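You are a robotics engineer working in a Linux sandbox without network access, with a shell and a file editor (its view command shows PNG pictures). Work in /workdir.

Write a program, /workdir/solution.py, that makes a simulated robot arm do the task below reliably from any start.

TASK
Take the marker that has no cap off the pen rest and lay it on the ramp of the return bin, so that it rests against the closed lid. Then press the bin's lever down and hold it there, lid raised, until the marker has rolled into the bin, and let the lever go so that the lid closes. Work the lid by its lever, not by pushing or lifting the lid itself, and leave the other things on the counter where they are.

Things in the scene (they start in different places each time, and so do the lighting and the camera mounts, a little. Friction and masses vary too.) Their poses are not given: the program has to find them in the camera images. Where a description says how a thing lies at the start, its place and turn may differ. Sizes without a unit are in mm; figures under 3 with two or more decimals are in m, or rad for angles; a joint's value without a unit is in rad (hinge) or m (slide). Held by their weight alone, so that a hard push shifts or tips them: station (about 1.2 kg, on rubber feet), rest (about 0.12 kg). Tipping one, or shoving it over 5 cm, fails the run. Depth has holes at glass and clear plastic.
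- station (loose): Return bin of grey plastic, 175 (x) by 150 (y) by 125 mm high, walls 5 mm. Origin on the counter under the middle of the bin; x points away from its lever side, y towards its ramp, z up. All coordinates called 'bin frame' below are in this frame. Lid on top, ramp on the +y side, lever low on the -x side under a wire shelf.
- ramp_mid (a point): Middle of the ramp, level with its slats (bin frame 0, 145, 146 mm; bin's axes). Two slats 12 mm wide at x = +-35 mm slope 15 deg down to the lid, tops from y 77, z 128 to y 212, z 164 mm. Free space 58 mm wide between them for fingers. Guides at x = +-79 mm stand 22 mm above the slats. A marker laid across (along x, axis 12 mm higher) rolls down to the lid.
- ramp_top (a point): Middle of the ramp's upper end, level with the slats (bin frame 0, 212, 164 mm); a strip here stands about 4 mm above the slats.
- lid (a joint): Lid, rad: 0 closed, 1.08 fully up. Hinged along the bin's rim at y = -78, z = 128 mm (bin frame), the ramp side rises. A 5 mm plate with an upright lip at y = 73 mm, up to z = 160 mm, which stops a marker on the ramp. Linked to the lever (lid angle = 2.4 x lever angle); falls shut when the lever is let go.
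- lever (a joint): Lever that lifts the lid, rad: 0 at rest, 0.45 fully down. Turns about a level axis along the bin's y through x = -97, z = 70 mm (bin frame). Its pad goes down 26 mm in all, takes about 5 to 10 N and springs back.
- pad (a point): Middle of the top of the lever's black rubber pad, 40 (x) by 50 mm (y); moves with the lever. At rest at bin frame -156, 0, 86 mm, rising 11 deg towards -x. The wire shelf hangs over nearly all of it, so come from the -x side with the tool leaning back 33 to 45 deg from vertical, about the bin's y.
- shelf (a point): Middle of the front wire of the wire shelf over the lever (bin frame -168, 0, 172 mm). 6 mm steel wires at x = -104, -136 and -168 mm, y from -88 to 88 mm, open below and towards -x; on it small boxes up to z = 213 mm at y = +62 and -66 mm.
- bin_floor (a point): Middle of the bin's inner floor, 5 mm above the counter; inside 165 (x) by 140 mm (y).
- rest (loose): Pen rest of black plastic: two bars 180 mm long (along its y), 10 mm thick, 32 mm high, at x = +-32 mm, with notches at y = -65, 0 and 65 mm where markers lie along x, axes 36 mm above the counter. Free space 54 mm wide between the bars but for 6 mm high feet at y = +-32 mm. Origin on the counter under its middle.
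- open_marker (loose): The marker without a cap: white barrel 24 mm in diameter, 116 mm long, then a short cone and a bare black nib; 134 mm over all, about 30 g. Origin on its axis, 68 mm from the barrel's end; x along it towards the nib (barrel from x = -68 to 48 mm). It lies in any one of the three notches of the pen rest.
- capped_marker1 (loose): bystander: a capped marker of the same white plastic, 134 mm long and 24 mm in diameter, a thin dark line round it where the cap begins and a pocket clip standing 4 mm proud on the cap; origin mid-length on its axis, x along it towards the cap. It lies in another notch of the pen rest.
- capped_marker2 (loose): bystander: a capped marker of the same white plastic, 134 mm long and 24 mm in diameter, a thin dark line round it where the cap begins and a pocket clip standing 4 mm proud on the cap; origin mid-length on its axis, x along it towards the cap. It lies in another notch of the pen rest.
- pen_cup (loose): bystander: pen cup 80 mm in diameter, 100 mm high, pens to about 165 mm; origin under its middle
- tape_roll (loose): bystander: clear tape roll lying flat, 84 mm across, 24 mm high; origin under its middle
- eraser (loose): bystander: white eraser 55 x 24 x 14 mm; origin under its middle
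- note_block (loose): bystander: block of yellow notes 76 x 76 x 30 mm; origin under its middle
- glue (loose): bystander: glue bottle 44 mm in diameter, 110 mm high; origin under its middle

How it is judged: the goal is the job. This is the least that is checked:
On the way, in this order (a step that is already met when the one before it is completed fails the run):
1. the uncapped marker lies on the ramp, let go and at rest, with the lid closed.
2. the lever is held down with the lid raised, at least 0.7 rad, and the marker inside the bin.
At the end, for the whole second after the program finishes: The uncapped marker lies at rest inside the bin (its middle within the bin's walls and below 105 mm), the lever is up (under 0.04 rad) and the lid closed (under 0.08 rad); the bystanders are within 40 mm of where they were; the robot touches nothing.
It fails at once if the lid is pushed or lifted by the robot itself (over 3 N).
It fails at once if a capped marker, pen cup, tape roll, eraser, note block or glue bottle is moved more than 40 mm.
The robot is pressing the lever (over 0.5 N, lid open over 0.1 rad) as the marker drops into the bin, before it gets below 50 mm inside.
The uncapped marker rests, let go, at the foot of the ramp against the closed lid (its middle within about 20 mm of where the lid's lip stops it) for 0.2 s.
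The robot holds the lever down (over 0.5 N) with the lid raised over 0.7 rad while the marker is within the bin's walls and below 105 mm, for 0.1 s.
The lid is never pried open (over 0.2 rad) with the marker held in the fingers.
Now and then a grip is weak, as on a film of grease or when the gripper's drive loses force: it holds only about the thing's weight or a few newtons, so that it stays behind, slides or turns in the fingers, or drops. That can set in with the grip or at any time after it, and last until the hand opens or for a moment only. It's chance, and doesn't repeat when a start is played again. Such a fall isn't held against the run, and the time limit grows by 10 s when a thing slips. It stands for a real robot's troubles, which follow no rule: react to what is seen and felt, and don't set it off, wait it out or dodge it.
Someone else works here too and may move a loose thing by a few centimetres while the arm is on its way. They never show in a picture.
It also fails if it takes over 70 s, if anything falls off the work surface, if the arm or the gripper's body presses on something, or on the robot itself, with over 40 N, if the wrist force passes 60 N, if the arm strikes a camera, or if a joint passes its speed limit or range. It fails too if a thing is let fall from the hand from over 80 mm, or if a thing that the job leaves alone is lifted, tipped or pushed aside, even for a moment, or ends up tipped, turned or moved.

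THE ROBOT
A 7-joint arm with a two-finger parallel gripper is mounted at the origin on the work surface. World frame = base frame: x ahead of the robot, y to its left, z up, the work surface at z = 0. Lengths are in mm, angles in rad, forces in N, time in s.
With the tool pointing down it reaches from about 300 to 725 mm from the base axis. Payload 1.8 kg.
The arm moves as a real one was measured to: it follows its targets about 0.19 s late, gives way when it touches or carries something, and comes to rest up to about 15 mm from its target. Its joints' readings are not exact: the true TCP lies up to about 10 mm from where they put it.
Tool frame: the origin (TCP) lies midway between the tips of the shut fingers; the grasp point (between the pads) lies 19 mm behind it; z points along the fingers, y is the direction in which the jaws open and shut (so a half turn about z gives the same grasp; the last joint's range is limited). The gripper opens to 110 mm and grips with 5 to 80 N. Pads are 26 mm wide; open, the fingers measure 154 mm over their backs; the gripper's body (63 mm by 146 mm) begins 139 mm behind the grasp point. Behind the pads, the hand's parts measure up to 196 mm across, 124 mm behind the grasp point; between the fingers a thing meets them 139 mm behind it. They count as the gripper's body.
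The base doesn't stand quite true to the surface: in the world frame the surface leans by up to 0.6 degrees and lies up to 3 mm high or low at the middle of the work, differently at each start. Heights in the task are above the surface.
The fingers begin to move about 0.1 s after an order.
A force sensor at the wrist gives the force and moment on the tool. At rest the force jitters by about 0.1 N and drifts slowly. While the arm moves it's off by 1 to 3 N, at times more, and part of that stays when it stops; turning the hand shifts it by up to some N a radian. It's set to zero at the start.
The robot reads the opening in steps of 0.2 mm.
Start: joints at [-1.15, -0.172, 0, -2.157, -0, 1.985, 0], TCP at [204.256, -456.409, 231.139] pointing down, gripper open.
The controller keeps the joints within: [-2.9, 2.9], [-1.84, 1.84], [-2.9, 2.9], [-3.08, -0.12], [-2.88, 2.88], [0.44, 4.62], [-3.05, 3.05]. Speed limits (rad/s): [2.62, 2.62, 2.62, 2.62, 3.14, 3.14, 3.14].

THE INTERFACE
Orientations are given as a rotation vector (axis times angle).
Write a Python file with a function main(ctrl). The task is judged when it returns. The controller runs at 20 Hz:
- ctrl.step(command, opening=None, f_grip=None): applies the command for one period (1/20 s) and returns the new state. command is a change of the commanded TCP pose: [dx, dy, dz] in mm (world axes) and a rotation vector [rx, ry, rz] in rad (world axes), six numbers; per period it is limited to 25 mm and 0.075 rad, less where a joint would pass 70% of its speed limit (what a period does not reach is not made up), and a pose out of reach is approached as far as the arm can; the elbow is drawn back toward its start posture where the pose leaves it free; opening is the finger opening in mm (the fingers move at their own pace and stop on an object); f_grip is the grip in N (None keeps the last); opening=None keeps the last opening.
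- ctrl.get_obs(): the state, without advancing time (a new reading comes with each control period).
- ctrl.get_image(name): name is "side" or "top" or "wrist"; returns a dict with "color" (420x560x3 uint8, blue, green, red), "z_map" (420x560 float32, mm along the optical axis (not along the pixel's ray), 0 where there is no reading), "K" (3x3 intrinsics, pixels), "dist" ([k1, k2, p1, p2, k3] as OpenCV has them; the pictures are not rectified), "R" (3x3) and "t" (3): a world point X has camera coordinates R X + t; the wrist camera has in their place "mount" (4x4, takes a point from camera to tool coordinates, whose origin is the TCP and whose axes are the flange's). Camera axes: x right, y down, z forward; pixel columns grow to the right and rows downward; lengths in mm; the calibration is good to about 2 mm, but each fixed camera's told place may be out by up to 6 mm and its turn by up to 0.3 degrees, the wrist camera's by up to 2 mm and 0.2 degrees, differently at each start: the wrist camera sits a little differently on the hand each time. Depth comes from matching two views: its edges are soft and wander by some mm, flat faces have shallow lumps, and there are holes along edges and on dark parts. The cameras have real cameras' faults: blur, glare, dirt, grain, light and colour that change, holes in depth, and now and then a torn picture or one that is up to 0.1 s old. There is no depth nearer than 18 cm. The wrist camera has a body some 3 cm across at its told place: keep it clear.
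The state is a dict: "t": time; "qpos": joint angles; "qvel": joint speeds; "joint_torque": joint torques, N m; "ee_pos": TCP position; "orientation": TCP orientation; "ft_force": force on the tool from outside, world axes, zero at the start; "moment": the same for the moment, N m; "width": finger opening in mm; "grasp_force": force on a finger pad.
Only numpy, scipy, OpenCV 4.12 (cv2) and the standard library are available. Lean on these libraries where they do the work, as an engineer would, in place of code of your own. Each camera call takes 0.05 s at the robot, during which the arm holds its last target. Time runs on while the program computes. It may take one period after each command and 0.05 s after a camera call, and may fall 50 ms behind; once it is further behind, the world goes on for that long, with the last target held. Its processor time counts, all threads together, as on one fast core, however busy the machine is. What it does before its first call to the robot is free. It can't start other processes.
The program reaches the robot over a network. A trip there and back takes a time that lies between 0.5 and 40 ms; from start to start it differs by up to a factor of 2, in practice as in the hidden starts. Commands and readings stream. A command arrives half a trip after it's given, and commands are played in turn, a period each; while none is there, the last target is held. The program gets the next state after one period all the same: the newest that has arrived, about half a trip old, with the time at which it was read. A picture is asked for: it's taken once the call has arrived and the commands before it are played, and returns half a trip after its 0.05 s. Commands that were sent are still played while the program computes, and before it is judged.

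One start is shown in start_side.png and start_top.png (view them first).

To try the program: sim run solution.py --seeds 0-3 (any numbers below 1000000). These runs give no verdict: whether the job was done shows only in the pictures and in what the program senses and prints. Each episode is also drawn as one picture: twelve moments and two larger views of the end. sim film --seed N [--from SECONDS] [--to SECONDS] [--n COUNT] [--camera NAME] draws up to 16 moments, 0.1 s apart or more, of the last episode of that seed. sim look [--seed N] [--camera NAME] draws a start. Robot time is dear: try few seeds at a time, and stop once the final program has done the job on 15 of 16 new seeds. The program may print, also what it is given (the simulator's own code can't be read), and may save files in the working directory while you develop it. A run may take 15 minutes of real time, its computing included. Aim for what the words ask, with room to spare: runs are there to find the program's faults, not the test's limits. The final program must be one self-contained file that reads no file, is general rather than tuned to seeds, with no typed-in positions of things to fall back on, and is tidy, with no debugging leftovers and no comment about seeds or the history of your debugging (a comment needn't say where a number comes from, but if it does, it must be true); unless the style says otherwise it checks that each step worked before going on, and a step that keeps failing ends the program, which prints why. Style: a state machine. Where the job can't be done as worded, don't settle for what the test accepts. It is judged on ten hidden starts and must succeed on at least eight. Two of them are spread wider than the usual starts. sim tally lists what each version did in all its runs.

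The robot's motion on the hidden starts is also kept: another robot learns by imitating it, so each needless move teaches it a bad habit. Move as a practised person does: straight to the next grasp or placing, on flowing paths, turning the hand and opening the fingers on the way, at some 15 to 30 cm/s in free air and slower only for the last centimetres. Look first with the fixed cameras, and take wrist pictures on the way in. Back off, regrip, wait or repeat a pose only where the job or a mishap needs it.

View /workdir/start_side.png

View /workdir/start_top.png

```bash
cd /workdir; ls -la; sim --help; sim run --help; sim film --help; sim look --help; python3 -V; nproc; python3 -c "import matplotlib; print(matplotlib.__version__)"
```

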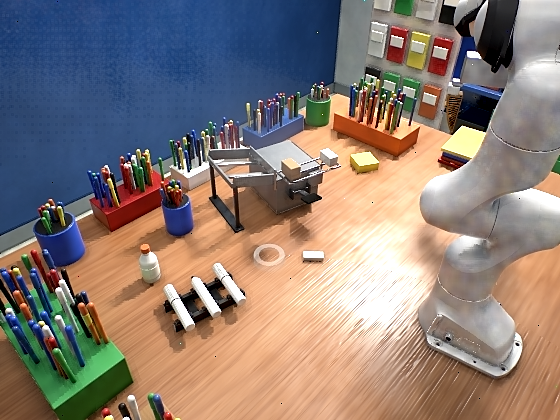

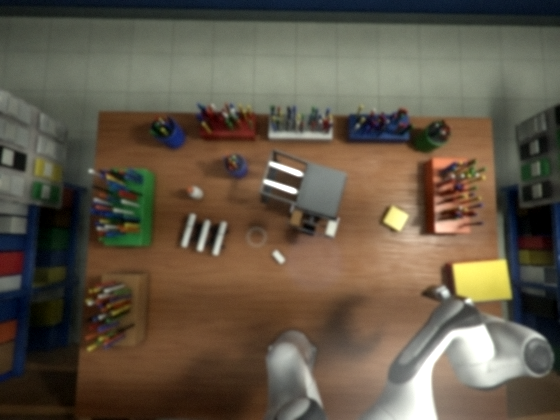

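```text
total 716
drwxr-xr-x  3 agent agent   4096 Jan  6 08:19 .
drwxr-xr-x 23 root  root    4096 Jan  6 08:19 ..
drwxr-xr-x  2 agent agent   4096 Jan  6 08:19 pics
-rw-r--r--  1 agent agent 403162 Jan  1  1970 start_side.png
-rw-r--r--  1 agent agent 311642 Jan  1  1970 start_top.png
usage: sim [-h] {run,look,film,tally} ...

positional arguments:
  {run,look,film,tally}

options:
  -h, --help            show this help message and exit
usage: sim run [-h] [--seeds SEEDS] [--film] program

positional arguments:
  program

options:
  -h, --help     show this help message and exit
  --seeds SEEDS
  --film
usage: sim film [-h] [--seed SEED] [--from START] [--to STOP] [--n N]
                [--camera CAMERA]

options:
  -h, --help       show this help message and exit
  --seed SEED
  --from START
  --to STOP
  --n N
  --camera CAMERA
usage: sim look [-h] [--seed SEED] [--camera CAMERA]

options:
  -h, --help       show this help message and exit
  --seed SEED
  --camera CAMERA
Python 3.13.15
4
Traceback (most recent call last):
  File "<string>", line 1, in <module>
    import matplotlib; print(matplotlib.__version__)
    ^^^^^^^^^^^^^^^^^
ModuleNotFoundError: No module named 'matplotlib'
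```

```bash
cd /workdir; mkdir -p data; for s in 1 2 3 4 5 6; do sim look --seed $s; done; ls pics; sim tally
cat > grab.py <<'E'
import numpy as np, pickle, time, os
def main(ctrl):
    o=ctrl.get_obs()
    d={n:ctrl.get_image(n) for n in ("side","top","wrist")}
    d['side2']=ctrl.get_image('side'); d['top2']=ctrl.get_image('top')
    d['obs']=o
    n=len([f for f in os.listdir('/workdir/data') if f.startswith('g')])
    pickle.dump(d,open('/workdir/data/g%d_%d.pkl'%(n,os.getpid()),'wb'))
    print(o)
    for n in ("side","top","wrist"):
        print(n,{k:v for k,v in d[n].items() if k not in('color','z_map')})
E
sim run grab.py --seeds 0; ls data
```

```text
picture: /workdir/pics/look_1.png
picture: /workdir/pics/look_2.png
picture: /workdir/pics/look_3.png
picture: /workdir/pics/look_4.png
picture: /workdir/pics/look_5.png
picture: /workdir/pics/look_6.png
look_1.png
look_2.png
look_3.png
look_4.png
look_5.png
look_6.png
no runs yet
seed 0: ran (1.61 s)
  peaks (forces smoothed over 0.04 s; joint_speed as a share of its limit): {'wrist_N': 0.04, 'joint_speed': 0.0}
  printed:
    {'t': 0.0, 'qpos': array([-1.15000326e+00, -1.71862609e-01,  6.51799794e-05, -2.15618705e+00,
           -1.60625023e-07,  1.98517026e+00,  1.46892633e-05]), 'qvel': array([-0.00050708, -0.00026925, -0.00083816, -0.00032501,  0.00029511,
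            0.0007689 ,  0.00027086]), 'joint_torque': array([ -0.09334502, -26.93485278,  -0.22735565,  25.03454645,
             0.74359857,   2.62636642,   0.0376475 ]), 'ee_pos': array([ 204.40190265, -456.66364853,  231.46662849]), 'orientation': array([ 2.63604584e+00, -1.70819091e+00,  1.10516663e-03]), 'ft_force': array([0., 0., 0.]), 'moment': array([-0.00373422, -0.00241543, -0.00561686]), 'grasp_force': 0.0, 'width': 110.40899999999999}
    side {'K': array([[431.69875,   0.     , 276.805  ],
           [  0.     , 431.69875, 189.9875 ],
           [  0.     ,   0.     ,   1.     ]]), 'dist': array([0., 0., 0., 0., 0.]), 'R': array([[-0.71703235, -0.69696571,  0.01016926],
           [-0.42239758,  0.42286119, -0.80172857],
           [ 0.55447713, -0.57916079, -0.59760178]]), 't': array([408.63456431, 320.12234041, 991.46997775])}
    top {'K': array([[304.71      ,   0.        , 283.58333333],
           [  0.        , 304.71      , 213.18666667],
           [  0.        ,   0.        ,   1.        ]]), 'dist': array([0., 0., 0., 0., 0.]), 'R': array([[-0.00732452, -0.99996647, -0.00366206],
           [-0.99019913,  0.00776365, -0.13944677],
           [ 0.13947052,  0.00260478, -0.9902228 ]]), 't': array([  23.68300541,  563.21194987, 1187.80233193])}
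    wrist {'K': array([[339.99875,   0.     , 275.39625],
           [  0.     , 339.955  , 213.56875],
           [  0.     ,   0.     ,   1.     ]]), 'dist': array([-0.04981,  0.05189, -0.00034,  0.00079, -0.01515]), 'mount': array([[-8.26336730e-04, -9.78017217e-01, -2.08522517e-01,
             6.80100407e+01],
           [ 9.99999653e-01, -7.85295379e-04, -2.79605498e-04,
             2.28519441e+01],
           [ 1.09707222e-04, -2.08522676e-01,  9.78017526e-01,
            -2.21838622e+02],
           [ 0.00000000e+00,  0.00000000e+00,  0.00000000e+00,
             1.00000000e+00]])}
1 run
g0_1198.pkl
```

View /workdir/pics/look_1.png

```bash
cd /workdir; ls pics; python3 -c "
import cv2,numpy as np,pickle,glob
ims=[cv2.imread('pics/look_%d.png'%i) for i in range(1,7)]
print(ims[0].shape)
d=pickle.load(open(glob.glob('data/g0*')[0],'rb'))
rows=[]
for n in ('side','top','wrist'):
    z=d[n]['z_map'];v=z[z>0];lo,hi=np.percentile(v,[2,90])
    c=cv2.applyColorMap(np.clip((z-lo)/(hi-lo)*255,0,255).astype('uint8'),cv2.COLORMAP_TURBO);c[z==0]=0
    rows.append(np.vstack([d[n]['color'],c]))
cv2.imwrite('v.png',np.hstack(rows))
"
```

View /workdir/v.png

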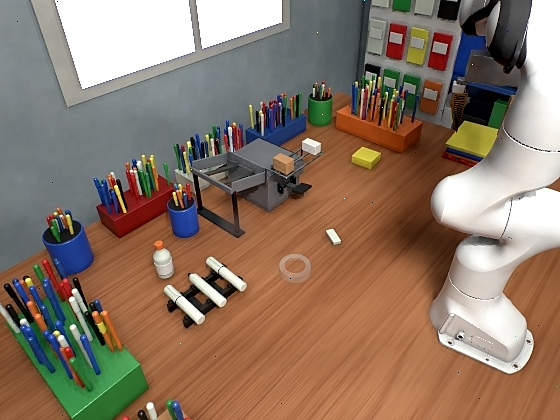

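```text
look_1.png
look_2.png
look_3.png
look_4.png
look_5.png
look_6.png
(420, 560, 3)
```

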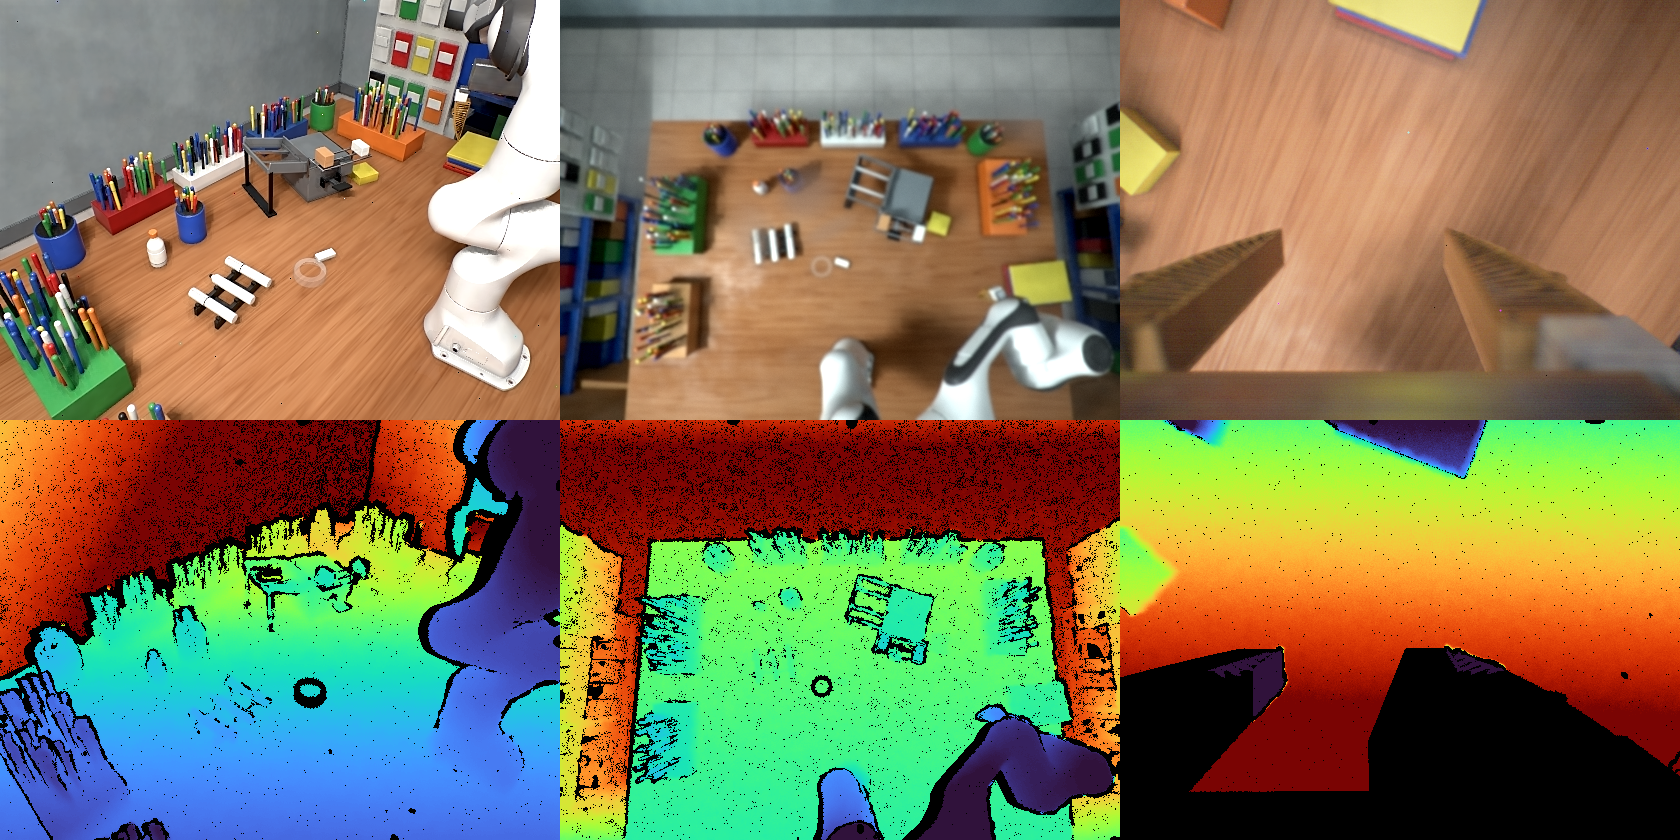

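```bash
cd /workdir; for s in $(seq 1 20); do sim look --seed $s --camera top >/dev/null; done; ls pics; python3 -c "
import cv2,numpy as np,pickle,glob
fs=sorted(glob.glob('pics/look*top*')) or ['pics/look_%d.png'%i for i in range(1,21)]
ims=[cv2.resize(cv2.imread(f)[90:330,90:490],None,fx=1.1,fy=1.1) for f in fs]
cv2.imwrite('v.png',np.vstack([np.hstack(ims[i*4:i*4+4]) for i in range(5)]))
"
```

View /workdir/v.png

```text
look_1.png
look_10.png
look_11.png
look_12.png
look_13.png
look_14.png
look_15.png
look_16.png
look_17.png
look_18.png
look_19.png
look_2.png
look_20.png
look_21.png
look_22.png
look_23.png
look_24.png
look_25.png
look_26.png
look_3.png
look_4.png
look_5.png
look_6.png
look_7.png
look_8.png
look_9.png
```

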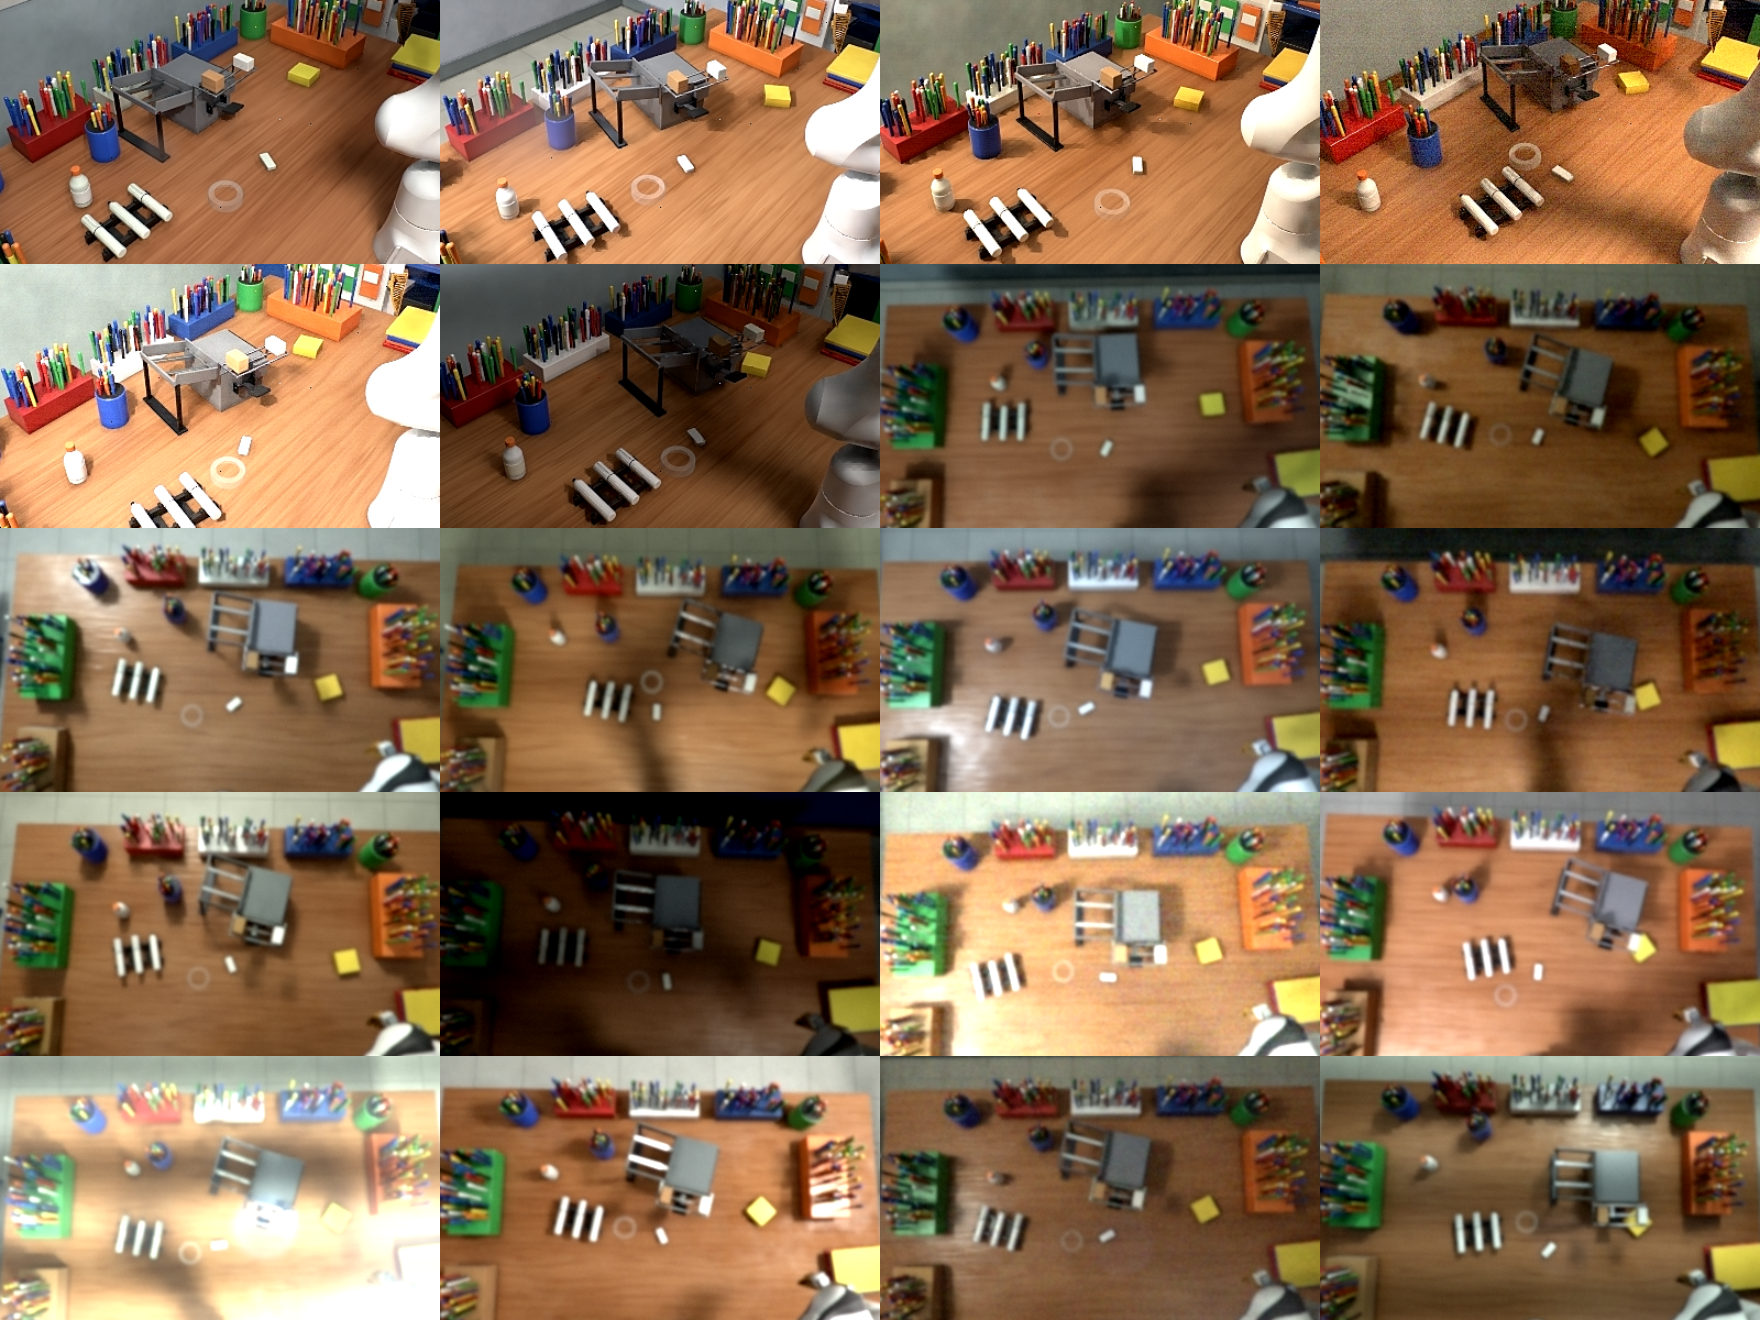

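```bash
cd /workdir; cat > grab.py <<'E'
import numpy as np, pickle, time, os
def main(ctrl):
    d={n:ctrl.get_image(n) for n in ("side","top")}
    d['obs']=ctrl.get_obs()
    f='/workdir/data/f_%d.pkl'%(time.time()*1000)
    pickle.dump(d,open(f,'wb'));print(f)
E
sim run grab.py --seeds 6-15 | grep -v peaks
cat > hm.py <<'E'
import cv2,numpy as np,pickle,glob
def cloud(im):
    z=im['z_map'];v,u=np.nonzero(z>0);K=im['K']
    P=np.stack([(u-K[0,2])/K[0,0],(v-K[1,2])/K[1,1],np.ones(len(u))],1)*z[v,u,None]
    return (P-im['t'])@im['R'],im['color'][v,u]
rows=[]
for f in sorted(glob.glob('data/f_*'))[:3]:
    d=pickle.load(open(f,'rb'));r=[]
    for n in('top','side'):
        P,c=cloud(d[n]);o=np.argsort(P[:,2]);P=P[o]
        im=np.zeros((600,900,3),'uint8')
        col=cv2.applyColorMap(np.clip(P[:,2]+10,0,255).astype('uint8')[:,None],cv2.COLORMAP_TURBO)[:,0]
        for p,k in zip(P,col): cv2.circle(im,(int(500-p[1]),int(850-p[0])),2 if n=='top' else 1,k.tolist(),-1)
        r.append(im)
    rows.append(np.hstack(r))
cv2.imwrite('v.png',np.vstack(rows))
E
python3 hm.py
```

View /workdir/v.png

```text
seed 6: ran (1.42 s)
  printed:
    /workdir/data/f_1799223821579.pkl
seed 7: ran (1.42 s)
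  printed:
    /workdir/data/f_1799223820948.pkl
seed 8: ran (1.42 s)
  printed:
    /workdir/data/f_1799223820646.pkl
seed 9: ran (1.42 s)
  printed:
    /workdir/data/f_1799223820884.pkl
seed 10: ran (1.42 s)
  printed:
    /workdir/data/f_1799223828676.pkl
seed 11: ran (1.42 s)
  printed:
    /workdir/data/f_1799223828578.pkl
seed 12: ran (1.42 s)
  printed:
    /workdir/data/f_1799223828974.pkl
seed 13: ran (1.42 s)
  printed:
    /workdir/data/f_1799223829353.pkl
seed 14: ran (1.42 s)
  printed:
    /workdir/data/f_1799223835442.pkl
seed 15: ran (1.42 s)
  printed:
    /workdir/data/f_1799223835226.pkl
10 run
```

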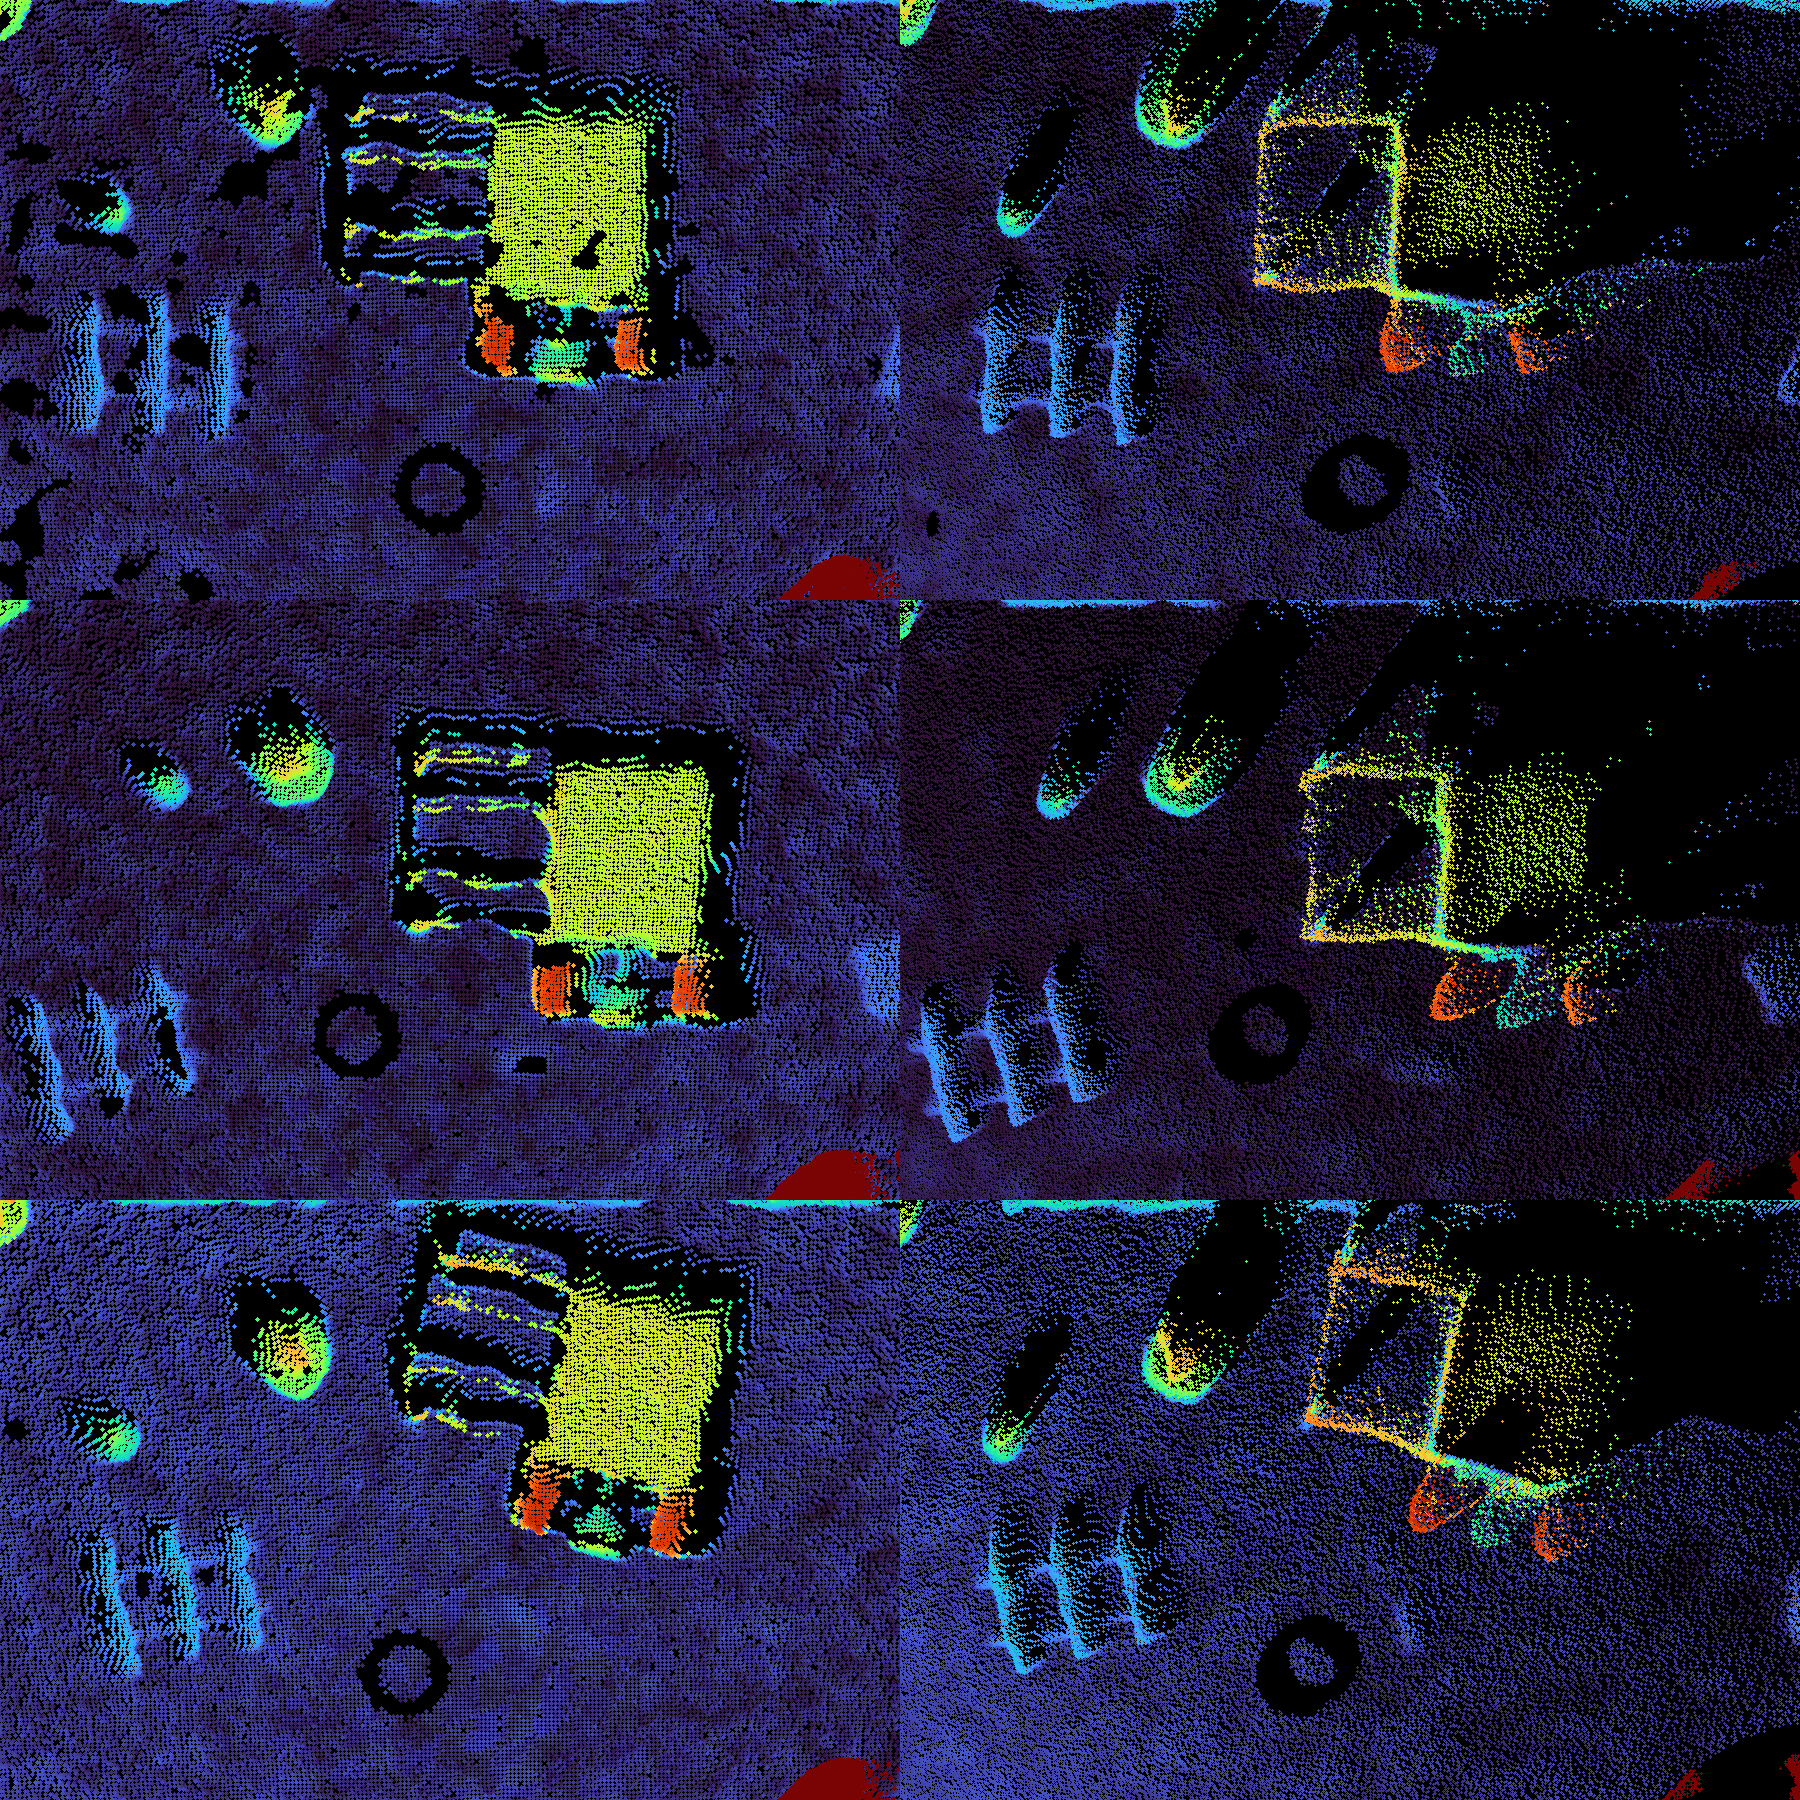

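```bash
cd /workdir; cat > kin.py <<'E'
import numpy as np
from scipy.spatial.transform import Rotation as Rot
DH=[(0,333,0),(0,0,-np.pi/2),(0,316,np.pi/2),(82.5,0,np.pi/2),(-82.5,384,-np.pi/2),(0,0,np.pi/2),(88,107,np.pi/2)]
def frames(q):
    T=np.eye(4);o=[]
    for (a,d,al),t in zip(DH,q):
        ca,sa,c,s=np.cos(al),np.sin(al),np.cos(t),np.sin(t)
        T=T@np.array([[c,-s,0,a],[s*ca,c*ca,-sa,-d*sa],[s*sa,c*sa,ca,d*ca],[0,0,0,1]]);o.append(T)
    return o
q0=np.array([-1.15,-0.172,0,-2.157,0,1.985,0])
T=frames(q0)[-1];L=T[2,3]-231.139
def ik(p,R,q=q0):
    q=q.copy()
    for i in range(300):
        F=frames(q);T=F[-1];e=T[:3,3]+L*T[:3,2]
        J=np.array([np.r_[np.cross(f[:3,2],e-f[:3,3])/300,f[:3,2]] for f in F]).T
        er=np.r_[(p-e)/300,Rot.from_matrix(R@T[:3,:3].T).as_rotvec()]
        Ji=np.linalg.pinv(J);q+=0.2*Ji@er+0.05*(np.eye(7)-Ji@J)@((q0-q)*np.array([0,0,1,0,0,0,0]))
    return q
if __name__=='__main__':
    print(T,L)
    for p in [(380,-50,60),(420,-50,60),(480,-80,60),(380,-50,150),(340,-50,180),(520,-100,60)]:
      for yaw in (10,-35):
        for a in (35,40):
            R=Rot.from_euler('ZYX',[yaw,-a,180],degrees=True).as_matrix()
            print(p,yaw,a,ik(np.array(p),R).round(2))
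E
python3 kin.py
cat > coarse.py <<'E'
import numpy as np,cv2,pickle,glob,time
from hm0 import cloud
E
python3 - <<'E'
import pickle,glob,numpy as np
d=pickle.load(open(sorted(glob.glob('/workdir/data/f_*'))[0],'rb'))
for n in('side','top'): print(-d[n]['R'].T@d[n]['t'])
E
```

```text
[[ 4.08487441e-01 -9.12763940e-01 -5.27453307e-17  2.04214778e+02]
 [-9.12763940e-01 -4.08487441e-01 -8.53198652e-17 -4.56317297e+02]
 [ 1.15124256e-16  1.20657644e-16 -1.00000000e+00  4.72435887e+02]
 [ 0.00000000e+00  0.00000000e+00  0.00000000e+00  1.00000000e+00]] 241.29688713968767
(380, -50, 60) 10 35 [ 0.46 -0.61 -0.73 -3.28  0.52  3.41 -1.01]
(380, -50, 60) 10 40 [ 0.65 -0.69 -1.09 -3.32  0.41  3.6  -1.11]
(380, -50, 60) -35 35 [-0.34 -0.5   0.26 -3.08 -1.51  2.97  1.99]
(380, -50, 60) -35 40 [-0.83 -0.79  0.98 -3.21 -0.95  3.35  1.76]
(420, -50, 60) 10 35 [ 0.63 -0.46 -0.94 -3.18  0.24  3.45 -0.78]
(420, -50, 60) 10 40 [ 0.92 -0.61 -1.26 -3.21  0.39  3.66 -1.04]
(420, -50, 60) -35 35 [-0.93 -0.53  0.88 -2.98 -1.29  3.21  1.9 ]
(420, -50, 60) -35 40 [-1.06 -0.76  1.18 -3.09 -0.88  3.41  1.73]
(480, -80, 60) 10 35 [ 1.07 -0.47 -1.28 -2.94  0.67  3.43 -1.18]
(480, -80, 60) 10 40 [ 1.2  -0.76 -1.44 -2.95  0.79  3.66 -1.46]
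(480, -80, 60) -35 35 [-1.38 -0.5   1.26 -2.87 -0.94  3.33  1.56]
(480, -80, 60) -35 40 [-1.45 -0.75  1.4  -2.91 -0.9   3.52  1.69]
(380, -50, 150) 10 35 [-0.21 -1.03 -0.   -3.24  0.57  2.73 -0.86]
(380, -50, 150) 10 40 [-0.2  -1.1  -0.01 -3.31  0.73  2.79 -1.  ]
(380, -50, 150) -35 35 [ 0.04 -0.94  0.02 -3.16 -0.73  2.61  1.24]
(380, -50, 150) -35 40 [ 0.07 -0.97  0.03 -3.21 -0.91  2.62  1.42]
(340, -50, 180) 10 35 [-0.38 -1.45  0.   -3.29  0.43  2.33 -0.78]
(340, -50, 180) 10 40 [-0.45 -1.64 -0.   -3.38  0.51  2.27 -0.85]
(340, -50, 180) -35 35 [ 0.17 -1.3   0.02 -3.22 -0.55  2.3   1.08]
(340, -50, 180) -35 40 [ 0.25 -1.4   0.02 -3.29 -0.67  2.26  1.21]
(520, -100, 60) 10 35 [-0.15 -0.03 -0.   -2.62  1.75  2.95 -2.03]
(520, -100, 60) 10 40 [ 1.37 -1.05 -1.52 -2.72  1.12  3.84 -1.95]
(520, -100, 60) -35 35 [-1.65 -0.45  1.46 -2.73 -1.01  3.32  1.58]
(520, -100, 60) -35 40 [-1.69 -0.83  1.51 -2.74 -1.08  3.61  1.87]
[-104.0146917   730.73258334  878.37495304]
[ 410.84949123   43.29247906 1269.32308059]
```

```bash
cd /workdir; cat > coarse.py <<'E'
import numpy as np,cv2,pickle,glob,time
CELL=5.0; LO=np.array([150.,-550.]); GRID=(140,230)
def rot2(a): return np.array([[np.cos(a),-np.sin(a)],[np.sin(a),np.cos(a)]])
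def cloud(im):
    z=im['z_map'];v,u=np.nonzero(z>0);K=im['K']
    P=np.stack([(u-K[0,2])/K[0,0],(v-K[1,2])/K[1,1],np.ones(len(u))],1)*z[v,u,None]
    return (P-im['t'])@im['R']
def level(P):
    S=P[::7];A=np.c_[S[:,:2],np.ones(len(S))];c=np.zeros(3)
    for tol in (25,10,5):
        m=abs(S[:,2]-A@c)<tol;c=np.linalg.lstsq(A[m],S[m,2],rcond=None)[0]
    return c
def hmap(im):
    P=cloud(im);ij=np.floor((P[:,:2]-LO)/CELL+.5).astype(int)
    m=(ij>=0).all(1)&(ij<GRID).all(1)&(P[:,2]>-40);P=P[m];ij=ij[m]
    c=level(P);h=P[:,2]-P[:,:2]@c[:2]-c[2]
    H=np.full(GRID,-99,np.float32);np.maximum.at(H,tuple(ij.T),h.astype('f'))
    return H,c
def layer(Hs,lo,hi):
    return sum(np.where((H>lo)&(H<hi),1,np.where(H>-50,-1,0)) for H in Hs).astype('f')
def search(parts,yaws,rad):
    g=np.arange(-rad,rad+1,CELL);G=np.stack(np.meshgrid(g,g,indexing='ij'),-1);best=(-1e9,)
    for a in yaws:
        Q=G@rot2(a)
        s=sum(cv2.filter2D(L,-1,f(Q[...,0],Q[...,1]).astype('f'),borderType=cv2.BORDER_CONSTANT) for L,f in parts)
        i=np.unravel_index(s.argmax(),s.shape)
        if s[i]>best[0]: best=(s[i],*(LO+CELL*np.array(i)),a)
    return best
def find(d):
    Hs=[hmap(d[n])[0] for n in('top','side')]
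    st=search([(layer(Hs,116,150)+.0,lambda x,y:(abs(x)<88)&(abs(y)<76)),
       (np.maximum(layer(Hs,190,228),0),lambda x,y:3*((abs(x+136)<25)&(abs(abs(y+2)-64)<18))),
       (np.maximum(layer(Hs,135,190),0),lambda x,y:(abs(x)<85)&(abs(y-145)<72)&((abs(x)>70)|(abs(y-145)>62)))],np.radians(np.arange(-72,73,6)),240)
    def rt(x,y):
        on=(abs(x)<62)&(abs((y+32.5)%65-32.5)<12)&(abs(y)<90)
        off=(abs(x)<90)&(abs(y)<110)&((abs(x)>74)|((abs((y+32.5)%65-32.5)>22)&(abs(abs(x)-32)>10)))
        return on/on.sum()-off/off.sum()
    re=search([(layer(Hs,24,62),rt)],np.radians(np.arange(-90,90,6)),140)
    return st,re
if __name__=='__main__':
    for f in sorted(glob.glob('data/[fg]*')):
        d=pickle.load(open(f,'rb'));t=time.process_time();st,re=find(d)
        print(np.round(st[:3]),np.degrees(st[3]).round(),np.round(re[:3],2),np.degrees(re[3]).round(),time.process_time()-t,hmap(d['top'])[1].round(4),hmap(d['side'])[1].round(4))
E
OMP_NUM_THREADS=1 python3 coarse.py
```

```text
[2034.  640.  -75.] -6.0 [  3.02 485.   340.  ] -6.0 1.39306877 [-0.0024 -0.0002 -0.0308] [-0.0042 -0.0038  0.9002]
[2077.  595. -130.] -6.0 [  3.31 400.   395.  ] 12.0 1.394733354 [-0.0059 -0.0043  1.1399] [-8.400e-03  2.000e-04 -3.768e+00]
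[1899.  665. -130.] -12.0 [  3.33 460.   325.  ] 12.0 1.4549061820000002 [ 0.0094  0.0066 -0.9801] [0.0064 0.0077 3.4313]
[1876.  565. -250.] -12.0 [  3.37 405.   245.  ] -6.0 1.3769150969999995 [-6.6000e-03 -2.2000e-03  2.4495e+00] [-3.40000e-03 -1.00000e-04  1.58931e+01]
[1961.  590. -180.] -18.0 [  3.27 400.   315.  ] -12.0 1.6177332280000005 [ 4.0000e-04 -3.4000e-03  1.2442e+00] [ 7.1000e-03 -1.4000e-03 -5.7727e+00]
[1804.  630. -280.] -18.0 [  3.37 420.   185.  ] 12.0 1.5504873010000004 [-6.80000e-03  7.30000e-03  1.12011e+01] [-0.0082  0.0067  5.4075]
[1905.  645. -115.] -18.0 [  3.32 460.   295.  ] -12.0 1.4204026180000007 [ 9.5000e-03 -1.8000e-03 -6.7849e+00] [ 0.0077 -0.0065 -6.3305]
[2132.  660.  -80.] -12.0 [  3.13 425.   385.  ] -18.0 1.4327948809999995 [-0.0018  0.0022  0.5504] [-9.8000e-03  3.6000e-03  6.4755e+00]
[2193.  635.  -45.] -18.0 [  3.23 440.   365.  ] -6.0 1.3919356990000011 [-1.3000e-03  1.0100e-02 -2.4481e+00] [ 1.1000e-03  8.0000e-03 -8.9972e+00]
[1924.  590. -260.] 0.0 [  3.05 390.   220.  ] 6.0 1.5806018640000001 [ 0.0047 -0.0048  4.5145] [ 0.0059 -0.0058 -1.3424]
[1994.  620. -220.] -18.0 [  3.37 440.   295.  ] 12.0 1.539357721 [-2.00000e-04  6.90000e-03  1.21005e+01] [-0.0038  0.0068 -2.8466]
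```

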